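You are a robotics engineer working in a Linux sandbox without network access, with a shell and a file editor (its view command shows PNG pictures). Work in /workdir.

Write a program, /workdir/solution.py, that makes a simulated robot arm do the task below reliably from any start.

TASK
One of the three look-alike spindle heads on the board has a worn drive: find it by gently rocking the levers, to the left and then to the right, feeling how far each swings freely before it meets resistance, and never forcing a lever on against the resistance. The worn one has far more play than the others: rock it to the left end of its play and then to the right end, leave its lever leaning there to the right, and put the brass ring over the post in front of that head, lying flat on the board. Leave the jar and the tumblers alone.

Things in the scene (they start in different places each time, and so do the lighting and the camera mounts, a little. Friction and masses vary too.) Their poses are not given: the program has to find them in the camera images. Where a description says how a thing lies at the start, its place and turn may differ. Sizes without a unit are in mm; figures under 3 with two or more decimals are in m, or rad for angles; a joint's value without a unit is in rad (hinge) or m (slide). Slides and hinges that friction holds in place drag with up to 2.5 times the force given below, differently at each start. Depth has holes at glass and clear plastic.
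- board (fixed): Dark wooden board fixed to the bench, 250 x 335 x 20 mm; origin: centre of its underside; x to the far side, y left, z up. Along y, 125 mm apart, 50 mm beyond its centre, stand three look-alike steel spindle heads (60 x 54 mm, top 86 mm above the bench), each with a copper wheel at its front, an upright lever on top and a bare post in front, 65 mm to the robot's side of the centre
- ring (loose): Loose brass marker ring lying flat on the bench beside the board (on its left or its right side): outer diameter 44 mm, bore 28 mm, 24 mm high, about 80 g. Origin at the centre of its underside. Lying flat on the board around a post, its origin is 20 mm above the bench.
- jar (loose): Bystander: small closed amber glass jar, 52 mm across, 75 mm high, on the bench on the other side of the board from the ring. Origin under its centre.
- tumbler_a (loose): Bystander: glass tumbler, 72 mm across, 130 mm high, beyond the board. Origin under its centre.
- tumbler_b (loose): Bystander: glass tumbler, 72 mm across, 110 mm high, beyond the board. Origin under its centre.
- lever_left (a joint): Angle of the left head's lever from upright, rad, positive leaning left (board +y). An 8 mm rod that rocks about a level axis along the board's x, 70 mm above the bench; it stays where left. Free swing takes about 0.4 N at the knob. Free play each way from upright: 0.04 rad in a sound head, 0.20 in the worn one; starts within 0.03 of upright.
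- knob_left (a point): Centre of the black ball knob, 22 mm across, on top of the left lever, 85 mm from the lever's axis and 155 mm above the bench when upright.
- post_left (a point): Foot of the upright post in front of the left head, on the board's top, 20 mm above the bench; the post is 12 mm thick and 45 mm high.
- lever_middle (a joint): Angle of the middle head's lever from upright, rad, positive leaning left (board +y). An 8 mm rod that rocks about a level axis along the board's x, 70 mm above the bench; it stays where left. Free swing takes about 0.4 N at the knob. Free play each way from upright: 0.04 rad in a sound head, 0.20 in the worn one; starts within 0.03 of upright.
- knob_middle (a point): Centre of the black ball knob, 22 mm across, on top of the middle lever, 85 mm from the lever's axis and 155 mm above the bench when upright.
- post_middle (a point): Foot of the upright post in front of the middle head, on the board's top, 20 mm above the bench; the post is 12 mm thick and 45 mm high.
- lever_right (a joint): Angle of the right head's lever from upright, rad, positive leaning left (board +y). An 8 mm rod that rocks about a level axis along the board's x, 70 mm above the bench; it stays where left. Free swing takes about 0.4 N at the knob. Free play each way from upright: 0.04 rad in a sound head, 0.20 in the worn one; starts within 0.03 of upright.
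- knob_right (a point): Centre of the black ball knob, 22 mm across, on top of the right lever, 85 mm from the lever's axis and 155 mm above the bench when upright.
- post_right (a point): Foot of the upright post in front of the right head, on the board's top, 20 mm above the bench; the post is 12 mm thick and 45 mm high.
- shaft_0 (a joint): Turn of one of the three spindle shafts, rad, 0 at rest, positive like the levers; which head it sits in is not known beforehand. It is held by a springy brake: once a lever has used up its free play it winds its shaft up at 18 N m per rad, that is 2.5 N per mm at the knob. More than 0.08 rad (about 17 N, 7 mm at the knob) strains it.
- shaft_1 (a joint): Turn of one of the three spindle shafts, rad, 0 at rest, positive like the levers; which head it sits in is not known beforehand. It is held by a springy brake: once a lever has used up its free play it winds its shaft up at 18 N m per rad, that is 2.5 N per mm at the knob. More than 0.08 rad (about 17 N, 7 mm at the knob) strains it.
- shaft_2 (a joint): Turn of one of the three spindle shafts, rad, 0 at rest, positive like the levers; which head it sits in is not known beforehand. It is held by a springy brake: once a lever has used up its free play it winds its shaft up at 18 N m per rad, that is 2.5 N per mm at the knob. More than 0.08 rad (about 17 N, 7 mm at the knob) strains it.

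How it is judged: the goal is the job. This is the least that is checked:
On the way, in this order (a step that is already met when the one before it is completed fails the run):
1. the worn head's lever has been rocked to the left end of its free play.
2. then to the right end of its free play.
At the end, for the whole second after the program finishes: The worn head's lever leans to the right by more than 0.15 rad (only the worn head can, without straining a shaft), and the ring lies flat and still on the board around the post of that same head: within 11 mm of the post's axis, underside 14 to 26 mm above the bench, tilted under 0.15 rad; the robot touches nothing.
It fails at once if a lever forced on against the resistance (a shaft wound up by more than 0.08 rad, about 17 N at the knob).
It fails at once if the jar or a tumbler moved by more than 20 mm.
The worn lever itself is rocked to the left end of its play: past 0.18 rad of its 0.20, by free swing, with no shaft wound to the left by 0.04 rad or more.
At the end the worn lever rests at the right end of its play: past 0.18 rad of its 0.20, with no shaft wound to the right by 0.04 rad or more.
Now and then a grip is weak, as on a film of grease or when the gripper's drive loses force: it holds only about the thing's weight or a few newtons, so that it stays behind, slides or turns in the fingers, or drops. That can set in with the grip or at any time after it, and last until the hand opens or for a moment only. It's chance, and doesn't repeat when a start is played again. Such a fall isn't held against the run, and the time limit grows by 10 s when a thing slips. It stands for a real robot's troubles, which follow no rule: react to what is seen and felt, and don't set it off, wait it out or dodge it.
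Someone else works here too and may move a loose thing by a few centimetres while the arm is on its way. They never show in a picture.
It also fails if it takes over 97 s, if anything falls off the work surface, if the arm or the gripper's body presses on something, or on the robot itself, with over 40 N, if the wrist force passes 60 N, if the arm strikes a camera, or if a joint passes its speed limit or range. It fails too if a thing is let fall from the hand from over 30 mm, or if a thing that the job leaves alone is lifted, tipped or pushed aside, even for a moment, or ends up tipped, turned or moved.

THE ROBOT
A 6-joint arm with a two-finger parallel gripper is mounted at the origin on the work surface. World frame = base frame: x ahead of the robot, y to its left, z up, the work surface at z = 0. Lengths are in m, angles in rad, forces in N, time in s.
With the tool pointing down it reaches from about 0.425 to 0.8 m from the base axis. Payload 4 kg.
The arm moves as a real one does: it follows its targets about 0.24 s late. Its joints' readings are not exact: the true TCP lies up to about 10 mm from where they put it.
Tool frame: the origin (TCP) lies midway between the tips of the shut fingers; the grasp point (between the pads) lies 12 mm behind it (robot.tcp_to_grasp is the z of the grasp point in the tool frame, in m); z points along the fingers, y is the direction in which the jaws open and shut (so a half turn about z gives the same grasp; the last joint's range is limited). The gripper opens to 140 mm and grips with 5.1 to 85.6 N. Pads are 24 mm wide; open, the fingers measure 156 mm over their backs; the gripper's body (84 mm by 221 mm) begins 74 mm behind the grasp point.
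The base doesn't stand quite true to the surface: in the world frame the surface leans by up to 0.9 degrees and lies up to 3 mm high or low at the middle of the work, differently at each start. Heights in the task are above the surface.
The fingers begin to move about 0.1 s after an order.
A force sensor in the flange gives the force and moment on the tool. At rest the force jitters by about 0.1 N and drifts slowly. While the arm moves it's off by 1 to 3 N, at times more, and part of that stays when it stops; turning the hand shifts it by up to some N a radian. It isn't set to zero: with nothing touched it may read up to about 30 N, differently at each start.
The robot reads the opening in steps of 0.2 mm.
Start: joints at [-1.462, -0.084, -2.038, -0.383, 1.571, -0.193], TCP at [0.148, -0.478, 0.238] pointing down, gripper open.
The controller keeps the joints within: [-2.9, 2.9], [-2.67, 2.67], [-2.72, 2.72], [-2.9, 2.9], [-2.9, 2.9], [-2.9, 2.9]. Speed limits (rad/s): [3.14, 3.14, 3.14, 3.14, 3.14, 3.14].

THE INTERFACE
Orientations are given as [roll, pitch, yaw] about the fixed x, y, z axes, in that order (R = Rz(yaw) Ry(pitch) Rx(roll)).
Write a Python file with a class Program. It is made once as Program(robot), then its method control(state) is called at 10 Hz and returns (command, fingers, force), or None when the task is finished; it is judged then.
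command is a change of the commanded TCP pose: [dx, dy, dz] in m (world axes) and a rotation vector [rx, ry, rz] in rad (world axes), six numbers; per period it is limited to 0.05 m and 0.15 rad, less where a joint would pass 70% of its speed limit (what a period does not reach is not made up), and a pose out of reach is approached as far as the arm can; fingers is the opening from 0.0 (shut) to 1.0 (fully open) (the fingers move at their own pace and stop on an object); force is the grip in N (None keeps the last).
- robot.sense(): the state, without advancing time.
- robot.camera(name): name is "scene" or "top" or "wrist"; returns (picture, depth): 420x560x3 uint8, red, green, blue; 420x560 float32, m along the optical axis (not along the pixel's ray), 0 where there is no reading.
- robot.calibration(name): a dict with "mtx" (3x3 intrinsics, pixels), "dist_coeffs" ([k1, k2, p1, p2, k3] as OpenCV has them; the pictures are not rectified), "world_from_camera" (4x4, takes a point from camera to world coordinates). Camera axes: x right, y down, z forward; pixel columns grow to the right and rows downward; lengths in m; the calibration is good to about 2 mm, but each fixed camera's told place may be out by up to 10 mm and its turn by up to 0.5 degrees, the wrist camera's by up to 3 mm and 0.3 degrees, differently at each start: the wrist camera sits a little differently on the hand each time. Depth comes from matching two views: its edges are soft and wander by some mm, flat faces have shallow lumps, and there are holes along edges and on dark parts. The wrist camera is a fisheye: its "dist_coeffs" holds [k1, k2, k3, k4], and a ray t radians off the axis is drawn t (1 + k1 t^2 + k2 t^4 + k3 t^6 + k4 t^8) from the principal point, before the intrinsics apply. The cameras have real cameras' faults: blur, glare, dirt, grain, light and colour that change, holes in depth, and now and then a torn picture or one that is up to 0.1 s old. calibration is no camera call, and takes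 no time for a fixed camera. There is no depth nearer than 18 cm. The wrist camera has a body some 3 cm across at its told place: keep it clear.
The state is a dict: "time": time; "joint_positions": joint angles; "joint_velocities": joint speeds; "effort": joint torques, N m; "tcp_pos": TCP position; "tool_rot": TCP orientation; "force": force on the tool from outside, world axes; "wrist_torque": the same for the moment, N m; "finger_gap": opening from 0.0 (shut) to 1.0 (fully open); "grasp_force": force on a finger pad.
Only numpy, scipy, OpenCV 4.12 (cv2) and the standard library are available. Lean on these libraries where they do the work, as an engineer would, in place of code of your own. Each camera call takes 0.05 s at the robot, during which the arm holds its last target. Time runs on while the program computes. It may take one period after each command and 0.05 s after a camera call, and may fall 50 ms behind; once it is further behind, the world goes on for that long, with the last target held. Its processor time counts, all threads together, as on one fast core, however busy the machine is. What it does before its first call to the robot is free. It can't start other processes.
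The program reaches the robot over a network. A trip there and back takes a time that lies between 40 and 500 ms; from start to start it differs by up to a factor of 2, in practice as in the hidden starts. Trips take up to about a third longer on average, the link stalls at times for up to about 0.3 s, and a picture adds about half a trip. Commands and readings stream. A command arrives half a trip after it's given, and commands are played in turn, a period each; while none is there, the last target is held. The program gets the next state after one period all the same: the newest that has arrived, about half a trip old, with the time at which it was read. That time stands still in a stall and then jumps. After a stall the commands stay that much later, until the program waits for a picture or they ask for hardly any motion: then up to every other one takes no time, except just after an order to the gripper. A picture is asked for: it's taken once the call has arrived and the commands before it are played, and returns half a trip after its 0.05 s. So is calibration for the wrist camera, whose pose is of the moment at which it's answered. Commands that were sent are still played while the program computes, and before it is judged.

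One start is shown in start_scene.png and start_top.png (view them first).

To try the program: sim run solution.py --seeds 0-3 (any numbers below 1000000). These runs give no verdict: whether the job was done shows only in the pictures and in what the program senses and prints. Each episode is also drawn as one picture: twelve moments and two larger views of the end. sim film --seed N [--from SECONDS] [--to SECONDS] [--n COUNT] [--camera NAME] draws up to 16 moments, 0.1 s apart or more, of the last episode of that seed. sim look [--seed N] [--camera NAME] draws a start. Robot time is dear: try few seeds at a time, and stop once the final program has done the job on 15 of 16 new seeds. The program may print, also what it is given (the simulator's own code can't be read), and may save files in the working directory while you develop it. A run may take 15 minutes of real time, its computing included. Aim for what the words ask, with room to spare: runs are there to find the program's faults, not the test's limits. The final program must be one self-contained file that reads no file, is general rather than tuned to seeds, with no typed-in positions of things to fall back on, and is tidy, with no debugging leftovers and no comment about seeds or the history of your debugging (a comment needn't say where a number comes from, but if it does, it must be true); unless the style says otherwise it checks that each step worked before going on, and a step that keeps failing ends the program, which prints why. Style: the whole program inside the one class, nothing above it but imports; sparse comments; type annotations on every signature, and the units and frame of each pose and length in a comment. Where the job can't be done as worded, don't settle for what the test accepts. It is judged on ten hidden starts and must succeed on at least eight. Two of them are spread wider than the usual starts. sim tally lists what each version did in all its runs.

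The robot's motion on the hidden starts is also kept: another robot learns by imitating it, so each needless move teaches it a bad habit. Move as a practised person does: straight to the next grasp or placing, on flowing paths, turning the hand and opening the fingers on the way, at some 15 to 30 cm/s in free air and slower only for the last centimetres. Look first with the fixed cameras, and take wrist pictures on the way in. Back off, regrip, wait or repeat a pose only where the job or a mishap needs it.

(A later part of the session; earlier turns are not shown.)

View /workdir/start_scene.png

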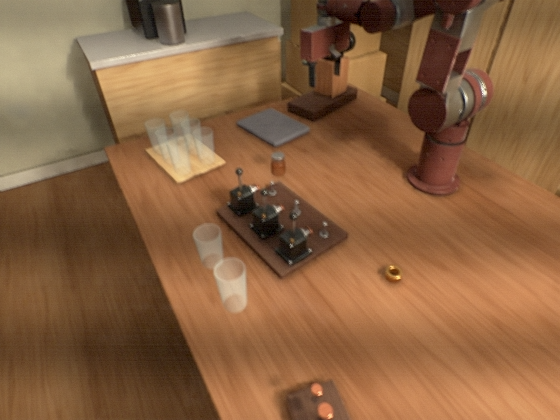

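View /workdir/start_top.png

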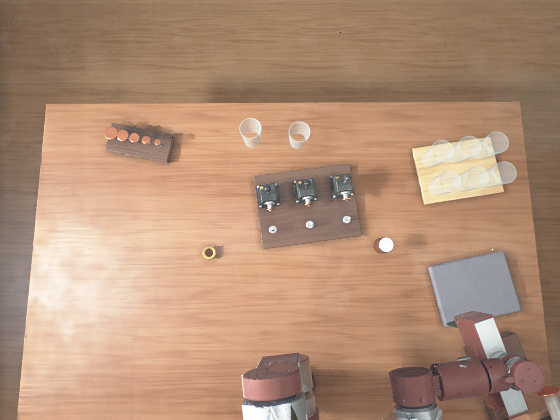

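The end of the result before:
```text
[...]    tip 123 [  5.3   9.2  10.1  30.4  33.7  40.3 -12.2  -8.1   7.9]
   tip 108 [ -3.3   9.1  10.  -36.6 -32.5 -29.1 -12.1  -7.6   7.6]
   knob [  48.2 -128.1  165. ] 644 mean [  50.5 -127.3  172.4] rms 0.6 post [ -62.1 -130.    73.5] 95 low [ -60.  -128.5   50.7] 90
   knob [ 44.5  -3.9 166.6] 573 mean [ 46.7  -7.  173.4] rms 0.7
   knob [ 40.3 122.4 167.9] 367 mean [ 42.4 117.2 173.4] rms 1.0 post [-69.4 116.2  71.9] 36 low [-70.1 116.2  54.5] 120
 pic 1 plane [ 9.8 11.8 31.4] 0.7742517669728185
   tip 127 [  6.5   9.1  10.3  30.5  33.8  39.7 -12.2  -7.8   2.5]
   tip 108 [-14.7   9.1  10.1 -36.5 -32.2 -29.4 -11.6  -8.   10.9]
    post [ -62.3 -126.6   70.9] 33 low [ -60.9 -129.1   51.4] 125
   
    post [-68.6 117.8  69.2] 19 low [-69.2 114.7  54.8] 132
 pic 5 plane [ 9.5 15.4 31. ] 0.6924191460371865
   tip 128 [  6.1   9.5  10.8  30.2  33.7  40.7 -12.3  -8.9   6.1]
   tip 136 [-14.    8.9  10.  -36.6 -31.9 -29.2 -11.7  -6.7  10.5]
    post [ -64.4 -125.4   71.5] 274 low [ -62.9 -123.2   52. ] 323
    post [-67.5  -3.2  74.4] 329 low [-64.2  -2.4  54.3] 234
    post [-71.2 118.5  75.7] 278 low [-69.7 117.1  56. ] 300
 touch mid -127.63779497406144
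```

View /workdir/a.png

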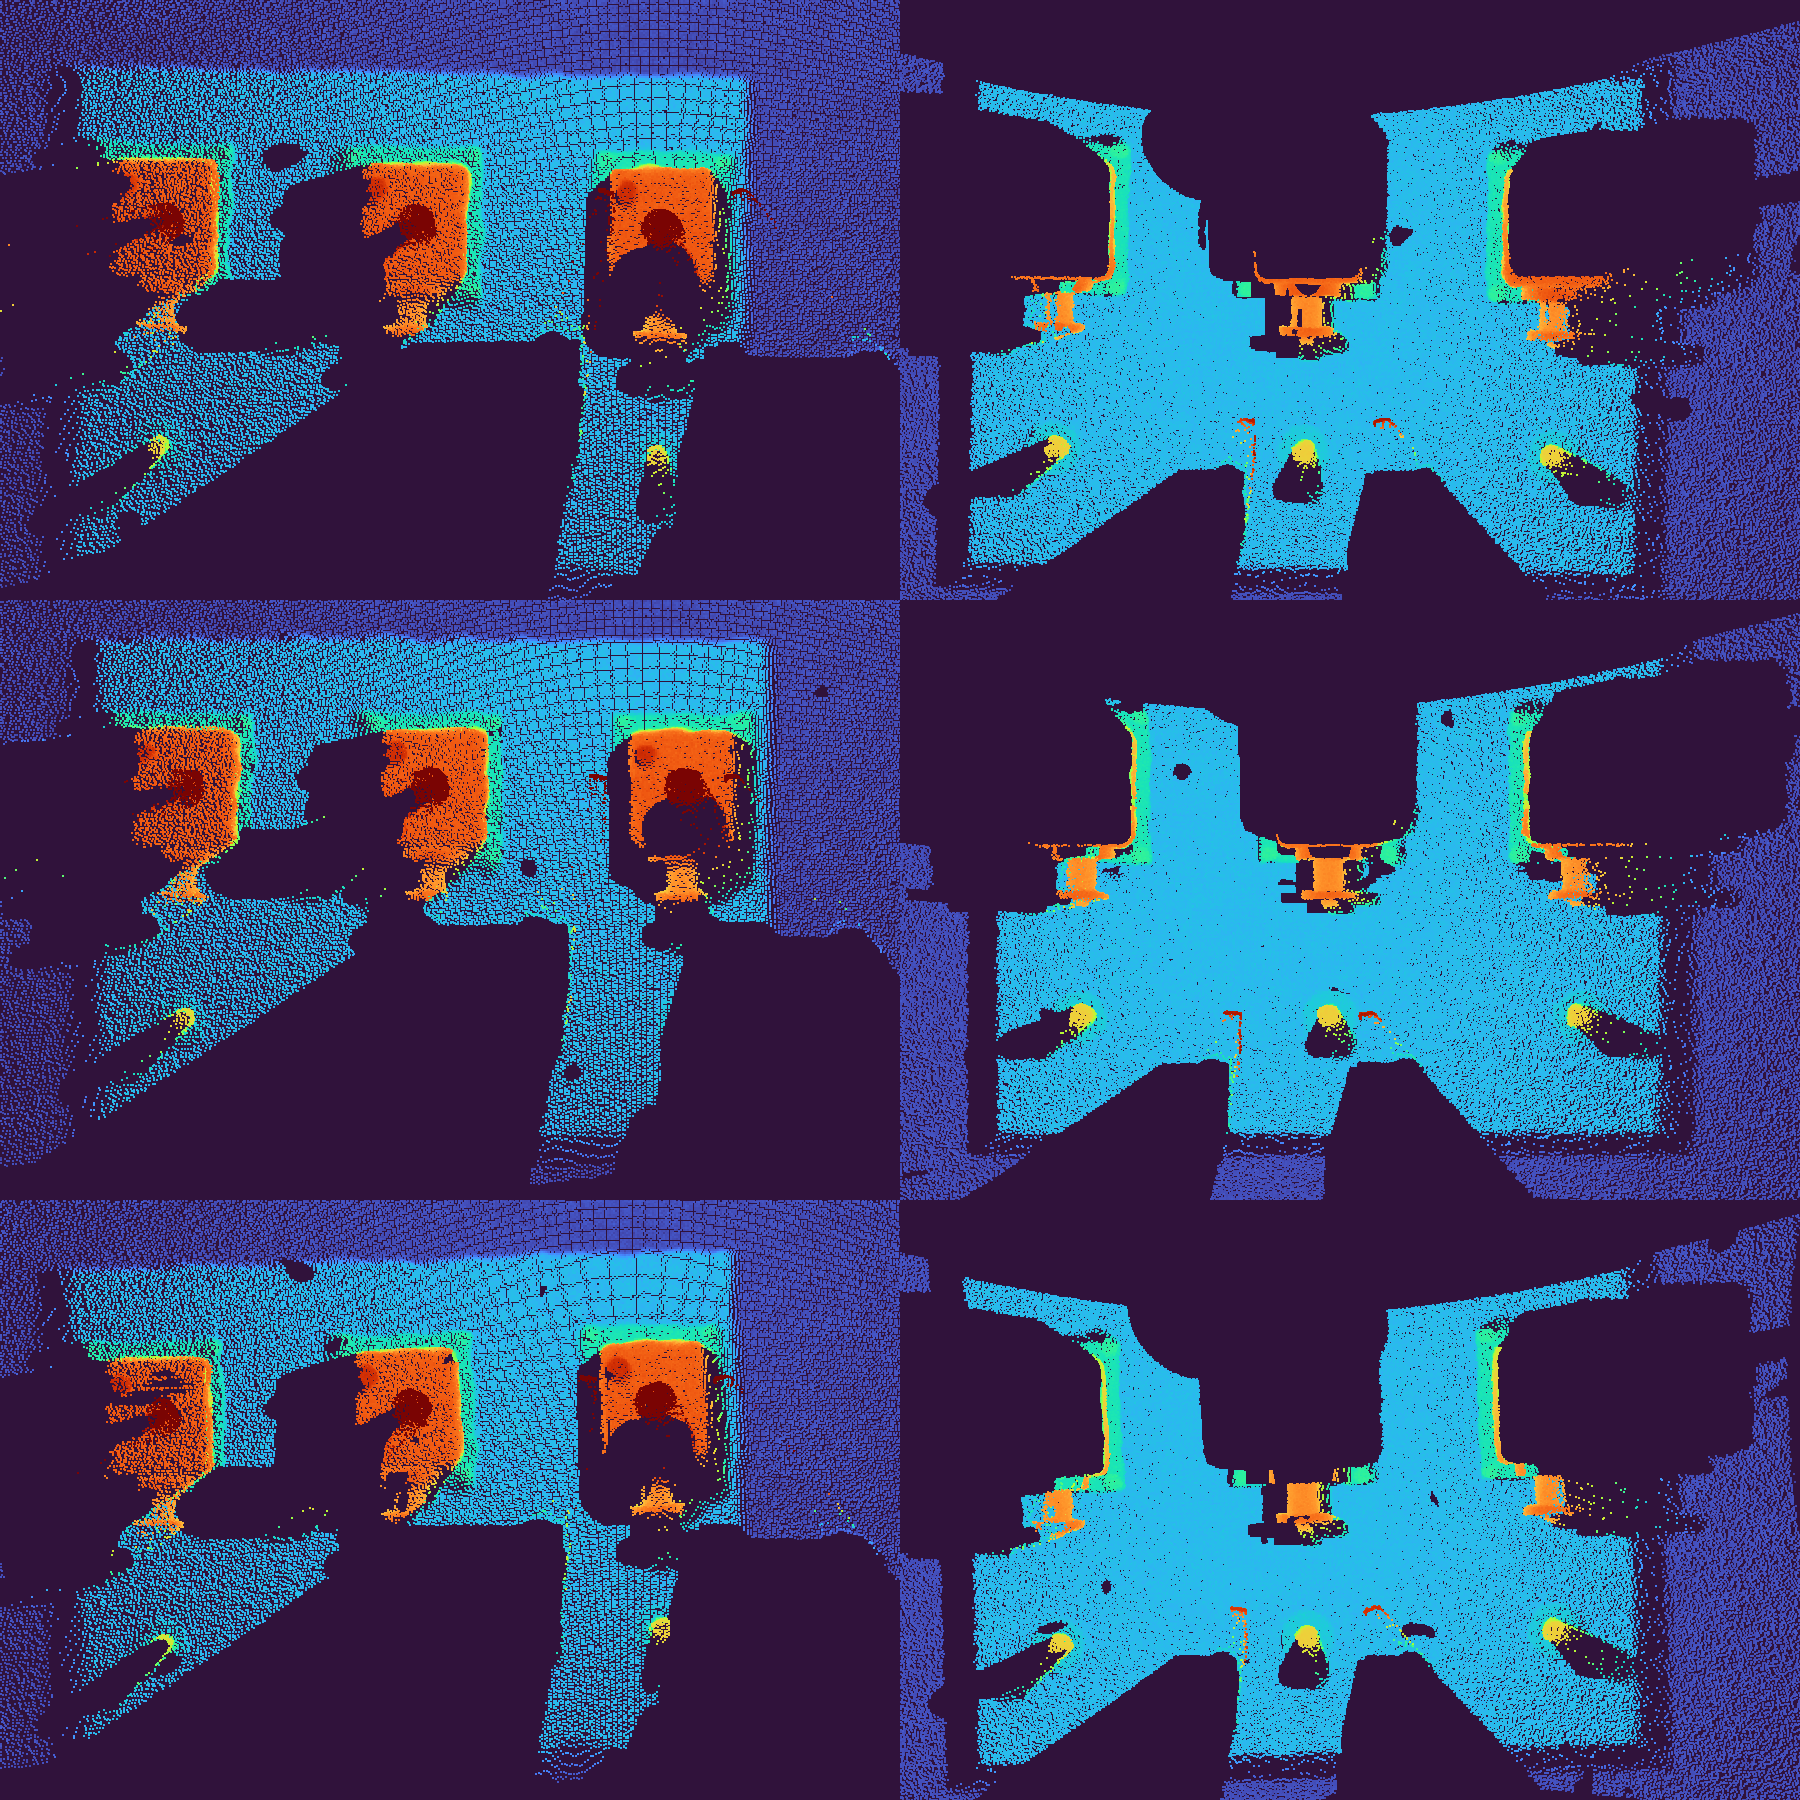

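```bash
cd /workdir; cat > solution.py <<'E'
from typing import Any, Callable, Generator, Optional, Sequence

import cv2
import numpy as np
from scipy import ndimage, optimize
from scipy.spatial.transform import Rotation


class Program:
    """Finds the worn spindle head by feel and marks its post with the ring.

    Lengths are in m, angles in rad, forces in N, times in s. The board frame has its origin
    under the board's centre on the bench: x to the far side, y left, z up. A `frame` is a
    4x4 world-from-board pose. Steps are generators that yield one command per period.
    """

    class Failure(Exception):
        """A step that could not be completed."""

    PERIOD = 0.1  # s
    TRIES = 3

    # m, board frame
    BOARD_HALF = np.array([0.125, 0.1675])
    BOARD_TOP = 0.020
    HEADS = {"right": -0.125, "middle": 0.0, "left": 0.125}
    KNOB_X, KNOB_Z = 0.050, 0.155
    POST_X, POST_TOP = -0.065, 0.065
    HEAD_TOP = 0.086

    # m, sizes; a play is the knob's free travel from end to end
    KNOB_RADIUS = 0.011
    RING_RADIUS, BORE_RADIUS, RING_HEIGHT = 0.022, 0.014, 0.024
    SOUND_PLAY, WORN_PLAY = 0.0068, 0.0338

    # m, finger openings
    FULL_GAP, KNOB_GAP, RING_GAP = 0.140, 0.040, 0.076

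    # m, TCP heights in the board frame; GRIP_Z is above the ring's underside
    SURVEY_Z, OVER_KNOB_Z, ROCK_Z, CARRY_Z, GRIP_Z = 0.260, 0.192, 0.142, 0.097, 0.006

    GRIP_FORCE = 18.0  # N
    RESISTANCE = 2.5  # N, well above the drag of a free swing
    LEAD = 0.0022  # m, how far the command may run ahead of the last felt position

    def __init__(self, robot: Any) -> None:
        self.robot = robot
        self.state = robot.sense()
        self.target, self.target_rot = self._tool_pose()  # commanded TCP: m, world frame
        self.gap = self.FULL_GAP  # m
        self.frame = np.eye(4)  # the board as the arm finds it
        self.top_frame = np.eye(4)  # the board as the top camera finds it
        self.obstacles = np.empty((0, 3))  # m, board frame
        self.cameras: dict[str, tuple[np.ndarray, np.ndarray]] = {}
        self.steps = self._job()

    def control(self, state: dict) -> Optional[tuple[np.ndarray, float, float]]:
        self.state = state
        try:
            return next(self.steps), self.gap / self.FULL_GAP, self.GRIP_FORCE
        except StopIteration:
            return None
        except self.Failure as failure:
            print(f"Stopped: {failure}")
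            return None

    # ---- The job ----

    def _job(self) -> Generator:
        ring = self._survey()  # m, board frame
        worn = yield from self._find_worn_head()
        post = np.array([self.POST_X, self.HEADS[worn], self.BOARD_TOP])  # m, board frame
        yield from self._mark(post, ring)
        print(f"Done: the {worn} head is worn, and the ring lies around its post.")

    def _find_worn_head(self) -> Generator:
        """Rocks the levers in turn up to the worn one, and returns that head's name."""
        self.gap = self.KNOB_GAP
        yield from self._move([(self.KNOB_X, self.HEADS["right"], self.SURVEY_Z)])
        yield from self._settle()
        knobs = self._locate_knobs()  # m, board y
        route = []  # m, board frame
        for name, centre in self.HEADS.items():
            route += [(self.KNOB_X, knobs[name], z) for z in (self.OVER_KNOB_Z, self.ROCK_Z)]
            if not (yield from self._move(route, final_speed=0.05, stop=self._bump(8.0))):
                yield from self._rise(self.OVER_KNOB_Z)
                raise self.Failure(f"the fingers would not pass around the {name} knob")
            worn = yield from self._rock(name, centre, knobs[name])
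            if worn:
                return name
            route = self._off_knob()
        raise self.Failure("no lever has the play of a worn drive")

    def _rock(self, name: str, centre: float, knob: float) -> Generator:
        """Rocks the knob between the open fingers left, then right; returns whether it is worn."""
        # centre (of the head), knob, left, right: m, board y
        slack = self.KNOB_GAP / 2 - self.KNOB_RADIUS  # m
        free = knob + slack - 0.001
        for _ in range(self.TRIES):
            tare = yield from self._settle()
            left = yield from self._stroke(1, free, centre, tare)
            swung_far = left - slack - centre > 0.4 * self.WORN_PLAY
            expected = self.WORN_PLAY if swung_far else self.SOUND_PLAY
            right = yield from self._stroke(-1, left - 2 * slack - expected + 0.001, centre, tare)
            play = left - right - 2 * slack  # m
            print(f"The {name} knob swings freely over {1000 * play:.1f} mm.")
            worn = -0.002 < play - self.WORN_PLAY < 0.008
            if worn or abs(play - self.SOUND_PLAY) < 0.007:
                self.frame[:3, 3] += self.frame[:3, 1] * ((left + right) / 2 - centre)
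                return worn
            free = centre + slack - 0.001
            yield from self._move([(self.KNOB_X, centre, self.ROCK_Z)], speed=0.03)
        yield from self._rise(self.OVER_KNOB_Z)
        raise self.Failure(f"the {name} lever feels neither sound nor worn")

    def _stroke(self, side: int, free: float, centre: float, tare: np.ndarray) -> Generator:
        """Moves left (side 1) or right (-1) to the resistance; returns where that began."""
        # free (where feeling takes over), centre, result: m, board y; tare: N, world frame
        direction = side * self.frame[:3, 1]
        limit = side * centre + self.KNOB_GAP / 2 - self.KNOB_RADIUS + self.WORN_PLAY / 2 + 0.010
        felt, step = [], 0.0
        for _ in range(250):
            at = side * self._tcp()[1]  # m, along the stroke
            push = (tare - self.state["force"]) @ direction
            felt.append((at, push))
            earlier = [force for place, force in felt if place < at - 0.0015][-4:]
            rising = bool(earlier) and push - np.median(earlier) > 1.2
            if push > 4.5 or (push > self.RESISTANCE and rising and at > side * free - 0.002):
                return side * (at - (push - 0.7) / 1200)  # less the drag (N) and the give (N/m)
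            if at > limit:
                break
            sent = side * self._to_board(self.target)[1]
            step = min(step + 0.001, np.clip(0.45 * (side * free - sent), 0.0006, 0.003))
            step = np.clip(max(side * free, at + self.LEAD) - sent, 0.0, step)
            yield self._command(self.target + step * direction, self.target_rot)
        yield from self._move(self._off_knob())
        raise self.Failure("a lever met no resistance")

    def _off_knob(self) -> list:
        """Waypoints (m, board frame) that let go of a lever pushed right and rise clear."""
        x, y, z = self._to_board(self.target)
        return [(x, y + 0.011, z), (x, y + 0.011, self.OVER_KNOB_Z)]

    def _mark(self, post: np.ndarray, ring: np.ndarray) -> Generator:
        # post (its foot), ring (centre of its underside): m, board frame
        yield from self._hover(ring, self._off_knob())
        trouble = ""
        for attempt in range(self.TRIES + 2):
            ring = yield from self._sight_ring(ring)
            if np.linalg.norm(ring - post) < 0.010:
                return
            if attempt:
                print(f"The ring is not in place: {trouble}.")
            if attempt <= self.TRIES:
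                trouble, ring = yield from self._transfer(ring, post)
        raise self.Failure(f"the ring could not be placed: {trouble}")

    def _hover(self, ring: np.ndarray, route: list) -> Generator:
        """Goes by way of route to above the ring (m, board frame), over any lever between."""
        start = np.array(route[-1] if route else self._to_board(self.target))
        line = np.linspace(start[:2], ring[:2], 40)
        levers = np.array([(self.KNOB_X, y) for y in self.HEADS.values()])
        near = np.flatnonzero(np.linalg.norm(line[:, None] - levers, axis=2).min(axis=1) < 0.085)
        if len(near):
            route = route + [(*start[:2], self.OVER_KNOB_Z), (*line[near[-1]], self.OVER_KNOB_Z)]
        yield from self._move(route + [(*ring[:2], self.CARRY_Z)], self._grasp_yaw(ring),
                              gap=self.RING_GAP)

    def _sight_ring(self, ring: np.ndarray) -> Generator:
        """Ends above the ring, last believed at `ring`; returns its place (m, board frame)."""
        for _ in range(2 * self.TRIES):
            yield from self._settle()
            seen = self._find_ring(self._wrist_cloud(), close=True)
            if seen is not None and np.linalg.norm((seen - self._tcp())[:2]) < 0.06:
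                return seen
            if seen is None:
                seen = self._find_ring(self._to_board(self._cloud("top"), self.top_frame), close=False)
            if seen is None:
                here = self._to_board(self.target)
                yield from self._move([(*here[:2], self.OVER_KNOB_Z), (*ring[:2], self.SURVEY_Z)])
            else:
                ring = seen
                yield from self._hover(ring, [])
        raise self.Failure("the ring is nowhere to be seen lying flat")

    def _transfer(self, ring: np.ndarray, post: np.ndarray) -> Generator:
        """Takes the ring to the post; returns what may have gone wrong, and where to look."""
        # ring, post, waypoints and the returned place: m, board frame
        yaw = self._grasp_yaw(ring)
        route = [(*ring[:2], self.CARRY_Z - 0.01), ring + (0, 0, self.GRIP_Z)]
        arrived = yield from self._move(route, yaw, final_speed=0.04, stop=self._bump(8.0))
        if arrived:
            yield from self._fingers(0.0)
        if not arrived or self._ring_lost():
            yield from self._fingers(self.RING_GAP)
            yield from self._rise(self.CARRY_Z)
            return "the grasp missed it", ring

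        route = [(*ring[:2], self.CARRY_Z)]
        if ring[0] > self.POST_X + 0.02:
            if abs(ring[1]) > 0.23:
                route.append((self.POST_X, np.sign(ring[1]) * 0.20, self.CARRY_Z))
            else:
                route = [(*ring[:2], self.OVER_KNOB_Z), (*post[:2], self.OVER_KNOB_Z)]
        route.append((*post[:2], self.CARRY_Z))
        if (yield from self._move(route, stop=self._ring_lost)):
            yield from self._settle()
        if self._ring_lost():
            ring = self._tcp()
            self.gap = self.RING_GAP
            yield from self._rise(self.CARRY_Z)
            return "it slipped from the fingers", ring

        seat = self._seat(post)
        route = [seat + (0, 0, self.POST_TOP - self.BOARD_TOP + 0.012), seat]
        yield from self._move(route, speed=0.06, final_speed=0.03, stop=self._bump(5.0))
        yield from self._fingers(self.RING_GAP)
        yield from self._rise(self.CARRY_Z)
        return "it did not settle around the post", post

    def _ring_lost(self) -> bool:
        return self.state["finger_gap"] * self.FULL_GAP < 2 * self.RING_RADIUS - 0.005

    def _grasp_yaw(self, ring: np.ndarray) -> float:
        """Least turn (rad, about board z) that keeps the hand clear at ring (m, board frame)."""
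        # Fingers, knuckles, body, camera: centre x, half x, half y, height over the TCP; m, tool frame
        parts = [(0.0, 0.012, self.RING_GAP / 2 + 0.010, 0.0),
                 (0.0, 0.015, self.RING_GAP / 2 + 0.040, 0.055),
                 (0.0, 0.042, 0.111, 0.085),
                 (0.077, 0.020, 0.030, 0.160)]
        points = self.obstacles - ring - (0, 0, self.GRIP_Z)
        points = points[(np.hypot(*points[:, :2].T) < 0.16) & (points[:, 2] > 0)]

        def merit(yaw: float) -> float:
            x, y, z = (points @ Rotation.from_euler("z", yaw).as_matrix()).T
            gaps = [np.linalg.norm(np.maximum([abs(x - cx) - hx, abs(y) - hy, low - z], 0), axis=0)
                    for cx, hx, hy, low in parts]
            return np.min(gaps, initial=0.022) - 0.003 * abs(yaw)

        return max(np.linspace(-np.pi / 2, np.pi / 2, 19), key=merit)

    # ---- Motion ----

    def _tool_pose(self) -> tuple[np.ndarray, Rotation]:
        """The measured TCP pose: m, world frame."""
        return np.array(self.state["tcp_pos"]), Rotation.from_euler("xyz", self.state["tool_rot"])

    def _tcp(self) -> np.ndarray:
        """The measured TCP position: m, board frame."""
        return self._to_board(self.state["tcp_pos"])

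    def _to_board(self, points: np.ndarray, frame: Optional[np.ndarray] = None) -> np.ndarray:
        """Takes points (m) from the world frame to the board frame."""
        frame = self.frame if frame is None else frame
        return (points - frame[:3, 3]) @ frame[:3, :3]

    def _command(self, position: np.ndarray, rotation: Rotation) -> np.ndarray:
        # position, rotation: the next TCP target; m, world frame
        command = np.r_[position - self.target, (rotation * self.target_rot.inv()).as_rotvec()]
        self.target, self.target_rot = position, rotation
        return command

    def _move(self, route: Sequence, yaw: Optional[float] = 0.0, speed: float = 0.28,
              final_speed: Optional[float] = None, gap: Optional[float] = None,
              stop: Optional[Callable[[], bool]] = None) -> Generator:
        """Flows through route; returns False if `stop` cut it short."""
        # route: m, board frame; yaw: rad about board z, None keeps it; speeds: m/s; gap: m
        path = self._round_corners(np.array([self._to_board(self.target), *route]))
        lengths = np.maximum(np.linalg.norm(np.diff(path, axis=0), axis=1), 1e-9)
        along = np.r_[0, np.cumsum(lengths)]
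        bend = np.linalg.norm(np.diff(np.diff(path, axis=0) / lengths[:, None], axis=0), axis=1)
        accel = 0.7  # m/s^2
        cap = np.r_[0, np.minimum(speed, np.sqrt(1.5 * accel * lengths[1:] / (bend + 1e-9))), 0]
        if final_speed:
            cap = np.where(along > along[-1] - 0.022, np.minimum(cap, final_speed), cap)
        pace = np.sqrt((cap ** 2 + 2 * accel * abs(along[:, None] - along)).min(axis=1))
        times = np.r_[0, np.cumsum(2 * lengths / (pace[1:] + pace[:-1]))]

        start_rot, turn = self.target_rot, np.zeros(3)
        if yaw is not None:
            goal = Rotation.from_matrix(self.frame[:3, :3]) * Rotation.from_euler("xz", [np.pi, yaw])
            turn = (goal * start_rot.inv()).as_rotvec()
        # The hand turns and opens only once it has risen clear.
        clear = times[np.argmax(path[:-1, 2] > path[:-1, 2].max() - 0.008)] / times[-1]
        duration = max(times[-1], 1.3 * np.linalg.norm(turn) / (1 - clear))
        for share in np.linspace(0, 1, int(np.ceil(duration / self.PERIOD)) + 1)[1:]:
            if stop and stop():
                return False
            if gap is not None and share >= clear:
                self.gap = gap
            point = [np.interp(share * times[-1], times, axis) for axis in path.T]
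            u = max(share - clear, 0.0) / (1 - clear)
            yield self._command(self.frame[:3, :3] @ point + self.frame[:3, 3],
                                Rotation.from_rotvec(turn * u * u * (3 - 2 * u)) * start_rot)
        return True

    @staticmethod
    def _round_corners(corners: np.ndarray) -> np.ndarray:
        """Evenly spaced points on a polyline with blended corners (m, the input's frame)."""
        u = np.linspace(0, 1, 40)[:, None]
        pieces = [corners[:1]]
        corners = corners[np.r_[np.linalg.norm(np.diff(corners, axis=0), axis=1) > 1e-4, True]]
        for before, corner, after in zip(corners, corners[1:], corners[2:]):
            legs = []
            for leg in (before - corner, after - corner):
                length = np.linalg.norm(leg)
                reach = 0.020 if abs(leg[2]) > 0.9 * length else 0.045  # m
                legs.append(leg * min(0.5, reach / length))
            pieces.append(corner + (1 - u) ** 2 * legs[0] + u ** 2 * legs[1])
        path = np.vstack(pieces + [corners[-1:]])
        along = np.r_[0, np.cumsum(np.linalg.norm(np.diff(path, axis=0), axis=1))]
        return np.column_stack([np.interp(np.linspace(0, along[-1], 200), along, a) for a in path.T])

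    def _rise(self, height: float) -> Generator:
        # height: m, board frame
        x, y, z = self._to_board(self.target)
        yield from self._move([(x, y, max(z, height))], yaw=None)

    def _bump(self, force: float) -> Callable[[], bool]:
        """A test for the hand being pushed up by `force` (N) more than it is now."""
        rest = self.state["force"][2]
        return lambda: self.state["force"][2] - rest > force

    def _settle(self) -> Generator:
        """Lets the arm catch up with its target; returns the resting force (N, world frame)."""
        states = [self.state]
        for _ in range(40):
            yield np.zeros(6)
            elapsed = self.state["time"] - states[-1]["time"]
            if elapsed < 0.04:
                continue
            moved = np.linalg.norm(self.state["tcp_pos"] - states[-1]["tcp_pos"])  # m
            states.append(self.state)
            if len(states) > 2 and moved / elapsed < 0.004:
                self.target, self.target_rot = self._tool_pose()
                return np.mean([state["force"] for state in states[-2:]], axis=0)
        raise self.Failure("the arm does not come to rest")

    def _fingers(self, gap: float) -> Generator:
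        """Opens to gap (m), or with 0 closes until the fingers grip or meet."""
        self.gap = gap
        for _ in range(25):
            before = self.state
            yield np.zeros(6)
            opening = self.state["finger_gap"] * self.FULL_GAP  # m
            stalled = (self.state["time"] > before["time"] and opening < 2 * self.RING_RADIUS + 0.008
                       and abs(before["finger_gap"] * self.FULL_GAP - opening) < 0.0005)
            if abs(opening - gap) < 0.020 or (gap == 0 and stalled):
                return
        raise self.Failure("the fingers do not follow their order")

    # ---- Vision ----

    def _cloud(self, name: str) -> np.ndarray:
        """A camera's depth picture as points: m, world frame. The arm must be at rest."""
        depth = self.robot.camera(name)[1]
        self.state = self.robot.sense()
        mount = np.eye(4)  # pose of what carries the camera: m, world frame
        if name == "wrist":
            position, rotation = self._tool_pose()
            mount[:3, :3], mount[:3, 3] = rotation.as_matrix(), position
        if name not in self.cameras:
            told = self.robot.calibration(name)
            pixels = np.indices(depth.shape, float)[::-1].reshape(2, -1).T[:, None].copy()
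            undistort = cv2.fisheye.undistortPoints if name == "wrist" else cv2.undistortPoints
            rays = undistort(pixels, told["mtx"], told["dist_coeffs"]).reshape(*depth.shape, 2)
            self.cameras[name] = (np.dstack([rays, np.ones(depth.shape)]),
                                  np.linalg.inv(mount) @ told["world_from_camera"])
        rays, mount_from_camera = self.cameras[name]
        pose, valid = mount @ mount_from_camera, depth > 0
        return (rays[valid] * depth[valid, None]) @ pose[:3, :3].T + pose[:3, 3]

    def _wrist_cloud(self) -> np.ndarray:
        """Wrist camera points (m, board frame), with the frame levelled on what they show."""
        cloud = self._cloud("wrist")
        sample = cloud[::11]
        self.frame = self._level(sample[np.hypot(*(sample - self.target)[:, :2].T) < 0.25], self.frame)
        return self._to_board(cloud)

    def _level(self, cloud: np.ndarray, frame: np.ndarray, with_board: bool = True) -> np.ndarray:
        """The frame, tilted and raised onto the bench seen in cloud (m, world frame)."""
        points = self._to_board(cloud, frame)
        if with_board:
            points[:, 2] -= self.BOARD_TOP * (abs(points[:, :2]) < self.BOARD_HALF).all(axis=1)
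        points = points[abs(points[:, 2]) < 0.05]
        if len(points) < 200:
            return frame
        basis = np.c_[points[:, :2], np.ones(len(points))]
        plane = np.array([0, 0, np.median(points[:, 2])])
        for tolerance in (0.014, 0.008, 0.005, 0.004):
            near = abs(points[:, 2] - basis @ plane) < tolerance
            plane = np.linalg.lstsq(basis[near], points[near, 2], rcond=None)[0]
        return frame @ self._pose((0, 0, plane[2]), (plane[1], -plane[0], 0))

    @staticmethod
    def _pose(shift: Sequence[float], turn: Sequence[float]) -> np.ndarray:
        """A 4x4 pose from a shift (m) and a rotation vector (rad) in its parent frame."""
        pose = np.eye(4)
        pose[:3, :3], pose[:3, 3] = Rotation.from_rotvec(turn).as_matrix(), shift
        return pose

    @staticmethod
    def _height_map(points: np.ndarray, centre: Sequence[float], half: Sequence[float],
                    cell: float) -> tuple[np.ndarray, np.ndarray]:
        """Highest z per cell (-1 if unseen) and each cell's xy; all in m, in the points' frame."""
        corner, shape = np.subtract(centre, half), (2 * np.array(half) / cell).astype(int)
        index = np.rint((points[:, :2] - corner) / cell).astype(int)
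        inside = ((index >= 0) & (index < shape)).all(axis=1)
        heights = np.full(shape, -1.0)
        np.maximum.at(heights, tuple(index[inside].T), points[inside, 2])
        return heights.astype(np.float32), np.dstack(np.indices(shape)) * cell + corner

    def _survey(self) -> np.ndarray:
        """Finds board and obstacles with the top camera; returns the ring (m, board frame)."""
        for _ in range(self.TRIES):
            cloud = self._cloud("top")
            cloud = cloud[(np.hypot(*cloud[:, :2].T) < 1.0) & (abs(cloud[:, 2] - 0.07) < 0.12)]
            frame = self._find_board(cloud)
            if frame is None:
                continue
            self.top_frame, self.frame = frame, frame.copy()
            points = self._to_board(cloud)
            ring = self._find_ring(points, close=False)
            if ring is None:
                continue
            # Posts and levers are too thin to show in full.
            thin = [point for y in self.HEADS.values() for point in
                    [(self.POST_X, y, self.POST_TOP)]
                    + [(self.KNOB_X, y + lean, self.KNOB_Z + self.KNOB_RADIUS) for lean in (-0.028, 0, 0.014)]]
            others = (points[:, 2] > 0.014) & (np.hypot(*(points - ring)[:, :2].T) > 0.035)
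            flat = points[:, 2] < 0.035
            points[flat, 2] = self.BOARD_TOP
            self.obstacles = np.vstack([points[others][::2], thin])
            return ring
        raise self.Failure("the top camera does not show both the board and the ring")

    def _find_board(self, cloud: np.ndarray) -> Optional[np.ndarray]:
        """The frame at which the board's relief matches cloud (m, world frame)."""
        bench, cell = self._level(cloud[::7], np.eye(4), with_board=False), 0.005
        heights, places = self._height_map(self._to_board(cloud, bench), (0.6, 0), (0.45, 0.6), cell)
        nearest = ndimage.distance_transform_edt(heights < -0.5, return_indices=True)[1]
        heights = np.clip(heights[tuple(nearest)], 0, self.HEAD_TOP)
        u, v = np.mgrid[-44:45, -44:45] * cell
        matches = []
        for yaw in np.arange(-1.0, 1.0, 0.025):
            x, y = u * np.cos(yaw) + v * np.sin(yaw), v * np.cos(yaw) - u * np.sin(yaw)
            model = self.BOARD_TOP * ((abs(x) < self.BOARD_HALF[0]) & (abs(y) < self.BOARD_HALF[1]))
            for head in self.HEADS.values():
                model[(abs(x - 0.008) < 0.014) & (abs(y - head) < 0.010)] = 0.07  # the wheel
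                model[(abs(x - self.KNOB_X) < 0.032) & (abs(y - head) < 0.029)] = self.HEAD_TOP
            scores = cv2.matchTemplate(heights, model.astype(np.float32), cv2.TM_CCOEFF_NORMED)
            _, score, _, (column, row) = cv2.minMaxLoc(scores)
            matches.append((score, yaw, *places[row + 44, column + 44]))
        score, yaw, x, y = max(matches)
        return bench @ self._pose((x, y, 0), (0, 0, yaw)) if score > 0.6 else None

    def _locate_knobs(self) -> dict[str, float]:
        """Aligns the frame with the knobs in a wrist picture; returns their places (m, board y)."""
        for _ in range(self.TRIES):
            points = self._wrist_cloud()
            points = points[abs(points[:, 2] - self.KNOB_Z - 0.006) < 0.012]
            knobs = {}  # m, board frame
            for name, y in self.HEADS.items():
                cap = points[np.hypot(points[:, 0] - self.KNOB_X, points[:, 1] - y) < 0.05]
                if len(cap) > 80:
                    fit = self._fit_round(cap, self.KNOB_RADIUS, np.median(cap, axis=0) - (0, 0, 0.007))
                    if abs(fit[2] - self.KNOB_Z) < 0.006:
                        knobs[name] = fit
            if len(knobs) < 2:
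                continue
            slope, middle = np.polyfit([self.HEADS[name] for name in knobs], list(knobs.values()), 1)
            shift = (self._pose((*middle[:2], 0), (0, 0, np.arctan2(-slope[0], slope[1])))
                     @ self._pose((-self.KNOB_X, 0, 0), (0, 0, 0)))
            self.frame = self.frame @ shift
            return self.HEADS | {name: self._to_board(knob, shift)[1] for name, knob in knobs.items()}
        raise self.Failure("the wrist camera does not show the knobs")

    @staticmethod
    def _fit_round(points: np.ndarray, radius: float, guess: np.ndarray) -> np.ndarray:
        """Centre of the circle or sphere of this radius through points (m, the points' frame)."""
        return optimize.least_squares(lambda centre: np.linalg.norm(points - centre, axis=1) - radius,
                                      guess, loss="soft_l1", f_scale=0.002).x

    def _find_ring(self, points: np.ndarray, close: bool) -> Optional[np.ndarray]:
        """Centre of the underside of a flat-lying ring among points; both in m, board frame."""
        cell = 0.002
        window = (self._tcp()[:2], (0.2, 0.3)) if close else ((-0.03, 0), (0.3, 0.58))
        heights, places = self._height_map(points, *window, cell)
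        seen = heights > -0.5
        if close:
            seen &= heights < self._tcp()[2] - 0.015  # not the fingers
        radii = np.hypot(*np.mgrid[-19:20, -19:20]) * cell

        def share(mask: np.ndarray, inner: float, outer: float) -> np.ndarray:
            band = ((radii >= inner) & (radii <= outer)).astype(np.float32)
            total = cv2.filter2D(seen.astype(np.float32), -1, band)
            return cv2.filter2D((mask & seen).astype(np.float32), -1, band) / np.maximum(total, 0.25 * band.sum())

        on_board = (abs(places) < self.BOARD_HALF).all(axis=2)
        best, ring = 0.45, None
        for level, region in ((0.0, ~on_board), (self.BOARD_TOP, on_board)):
            relief = heights - level
            raised = (relief > (0.015 if close else 0.007)) & (relief < self.RING_HEIGHT + 0.007)
            scores = (region * share(raised, self.BORE_RADIUS, self.RING_RADIUS - 0.001)
                      * share(abs(relief) < 0.007, 0.028, 0.038))
            _, score, _, (column, row) = cv2.minMaxLoc(scores)
            if score > best:
                best, ring = score, np.r_[places[row, column], level]
        if ring is not None and close:
            face = ((np.linalg.norm(places - ring[:2], axis=2) < 0.028)
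                    & (abs(heights - ring[2] - self.RING_HEIGHT) < 0.007))
            if face.sum() < 30:
                return None
            ring[:2] = self._fit_round(places[face], (self.RING_RADIUS + self.BORE_RADIUS) / 2, ring[:2])
        return ring

    def _seat(self, post: np.ndarray) -> np.ndarray:
        """The TCP position that seats the held ring at the foot of post; m, board frame."""
        points, tcp = self._wrist_cloud(), self._tcp()
        # The held ring hides its own post, so the neighbours stand in for it.
        tops = points[abs(points[:, 2] - self.POST_TOP) < 0.005, :2]
        shifts = []
        for y in self.HEADS.values():
            offsets = tops - (self.POST_X, y)
            offsets = offsets[np.hypot(*offsets.T) < 0.018]
            if y != post[1] and len(offsets) > 30:
                shifts.append(np.median(offsets, axis=0))
        seat = post + (0, 0, self.GRIP_Z)
        if shifts:
            self.frame = self.frame @ self._pose((*np.mean(shifts, axis=0), 0), (0, 0, 0))
        wall = points - tcp
        wall = wall[(abs(wall - (0.022, 0, 0.002)) < (0.018, 0.016, 0.008)).all(axis=1), :2]
        if len(wall) > 60:
            seat[:2] -= self._fit_round(wall, self.RING_RADIUS, np.median(wall, axis=0) - (0.02, 0))
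        return seat
E
cat > dbg_tail.py <<'E'

import pickle as _pk
_P=Program
class _R:
    def __init__(s,r): s.r=r; s.pics=[]; s.cal={}
    def sense(s): return s.r.sense()
    def calibration(s,n): s.cal[n]=s.r.calibration(n); return s.cal[n]
    def camera(s,n):
        o=s.r.camera(n); s.pics.append((n,o,s.r.sense())); return o
class Program(_P):
    CHECK=True
    def __init__(s,r):
        np.set_printoptions(precision=1,suppress=True)
        super().__init__(_R(r)); s.log=[]; s.clouds=[]
    def p(s,*a): print('  [%.1f]'%s.state['time'],*a)
    def control(s,st):
        try: o=super().control(st)
        except Exception:
            import traceback; print(traceback.format_exc()); o=None
        s.log.append((st,s.target.copy(),s.frame.copy(),s.gap))
        if o is None:
            n='d/r_%05d.pkl'%(abs(s.log[0][0]['force'][0])*1e6%1e5); print(n)
            _pk.dump((s.log,s.robot.pics,s.robot.cal,s.clouds),open(n,'wb'))
        return o
    def _wrist_cloud(s):
        o=super()._wrist_cloud(); s.clouds.append((o.astype(np.float32),s._tcp())); return o
    def _stroke(s,side,free,centre,tare):
        o=yield from super()._stroke(side,free,centre,tare); s.tare=tare; s.ends=getattr(s,'ends',[])+[(len(s.log),tare,side,o-centre)]; return o
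    def _find_ring(s,*a,**k):
        o=super()._find_ring(*a,**k); s.p('ring',k,None if o is None else (o*1e3 if isinstance(o,np.ndarray) else (o[0]*1e3,o[1]))); return o
    def _seat(s,post):
        f=s.frame.copy();o=super()._seat(post); s.p('seat',None if o is None else (o-post)*1e3,'shift',(s.frame-f)[:3,3]*1e3,'gap %.1f'%(s.state['finger_gap']*140)); return o
    def _job(s):
        yield from super()._job()
        s.p('board',s.frame[:2,3]*1e3,'ends/peakN',[(round(float(e*1e3),1),round(float(max((t-l[0]['force'])@s.frame[:3,1]*sd for l in s.log[i:i+15])),1)) for i,t,sd,e in s.ends])
        if s.CHECK:
            y=s._tcp()[1]
            yield from s._move([(-.065,y,.24),(.02,y*.5,.26)]); yield from s._settle()
            P=s._wrist_cloud();r=[]
            for y in s.HEADS.values():
                c=P[(abs(P[:,2]-.16)<.012)&(np.hypot(P[:,0]-.05,P[:,1]-y)<.05)]
                r.append(round(float(np.arcsin((s._fit_round(c,.011,np.median(c,0)-(0,0,.007))[1]-y)/.085)),3))
            s.p('levers',r)
E
cat > go.sh <<'E'
cat solution.py dbg_tail.py $2 > dbg.py; sim run dbg.py --seeds $1
E
cat > t.py <<'E'
import pickle,glob,time,numpy as np,cv2
import solution
from solution import Program
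np.set_printoptions(precision=4,suppress=True)
mm=cv2.minMaxLoc
def spy(a):
    o=mm(a)
    if a.shape[0]>200:
        b=a.copy();cv2.circle(b,o[3],20,0,-1);print('   score %.2f next %.2f'%(o[1],b.max()),end='')
    return o
cv2.minMaxLoc=spy
class R:
    def __init__(s,o):s.o=o
    def sense(s):return s.o['st']
    def camera(s,n):return s.o[n][0]
    def calibration(s,n):return s.o[n][1]
for f in sorted(glob.glob('d/p_*.pkl')):
    p=Program(R(pickle.load(open(f,'rb'))));t=time.process_time();r=p._survey();print(p.frame[:3,3],round(np.arctan2(p.frame[1,0],p.frame[0,0]),3),r,p._grasp_yaw(r),round(time.process_time()-t,2))
E
OMP_NUM_THREADS=1 python3 t.py
```

```text
   score 0.96 next 0.57   score 0.32 next 0.25[0.535  0.08   0.0141] -0.25 [-0.166  0.216  0.   ] 0.0 0.18
   score 0.88 next 0.63   score 0.29 next 0.28[ 0.5899 -0.015   0.0067] 0.4 [0.08  0.382 0.   ] 0.0 0.17
   score 0.84 next 0.64   score 0.31 next 0.31[0.57   0.05   0.0026] -0.1 [-0.046 -0.268  0.   ] 0.17453292519943298 0.17
   score 0.95 next 0.54   score 0.33 next 0.30[ 0.6249  0.055  -0.0018] 0.175 [-0.062  0.3    0.   ] 0.0 0.17
   score 0.87 next 0.62   score 0.40 next 0.32[ 0.615  -0.065   0.0003] -0.25 [-0.264  0.436  0.   ] 0.0 0.17
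   score 0.89 next 0.62   score 0.32 next 0.25[ 0.635   0.025  -0.0012] -0.075 [-0.092 -0.388  0.   ] 0.0 0.17
   score 0.89 next 0.66   score 0.32 next 0.27[0.585 0.02  0.004] 0.075 [-0.088 -0.456  0.   ] 0.0 0.17
   score 0.81 next 0.54   score 0.32 next 0.31[ 0.625  -0.11   -0.0076] -0.0 [-0.068  0.332  0.   ] 0.0 0.17
```

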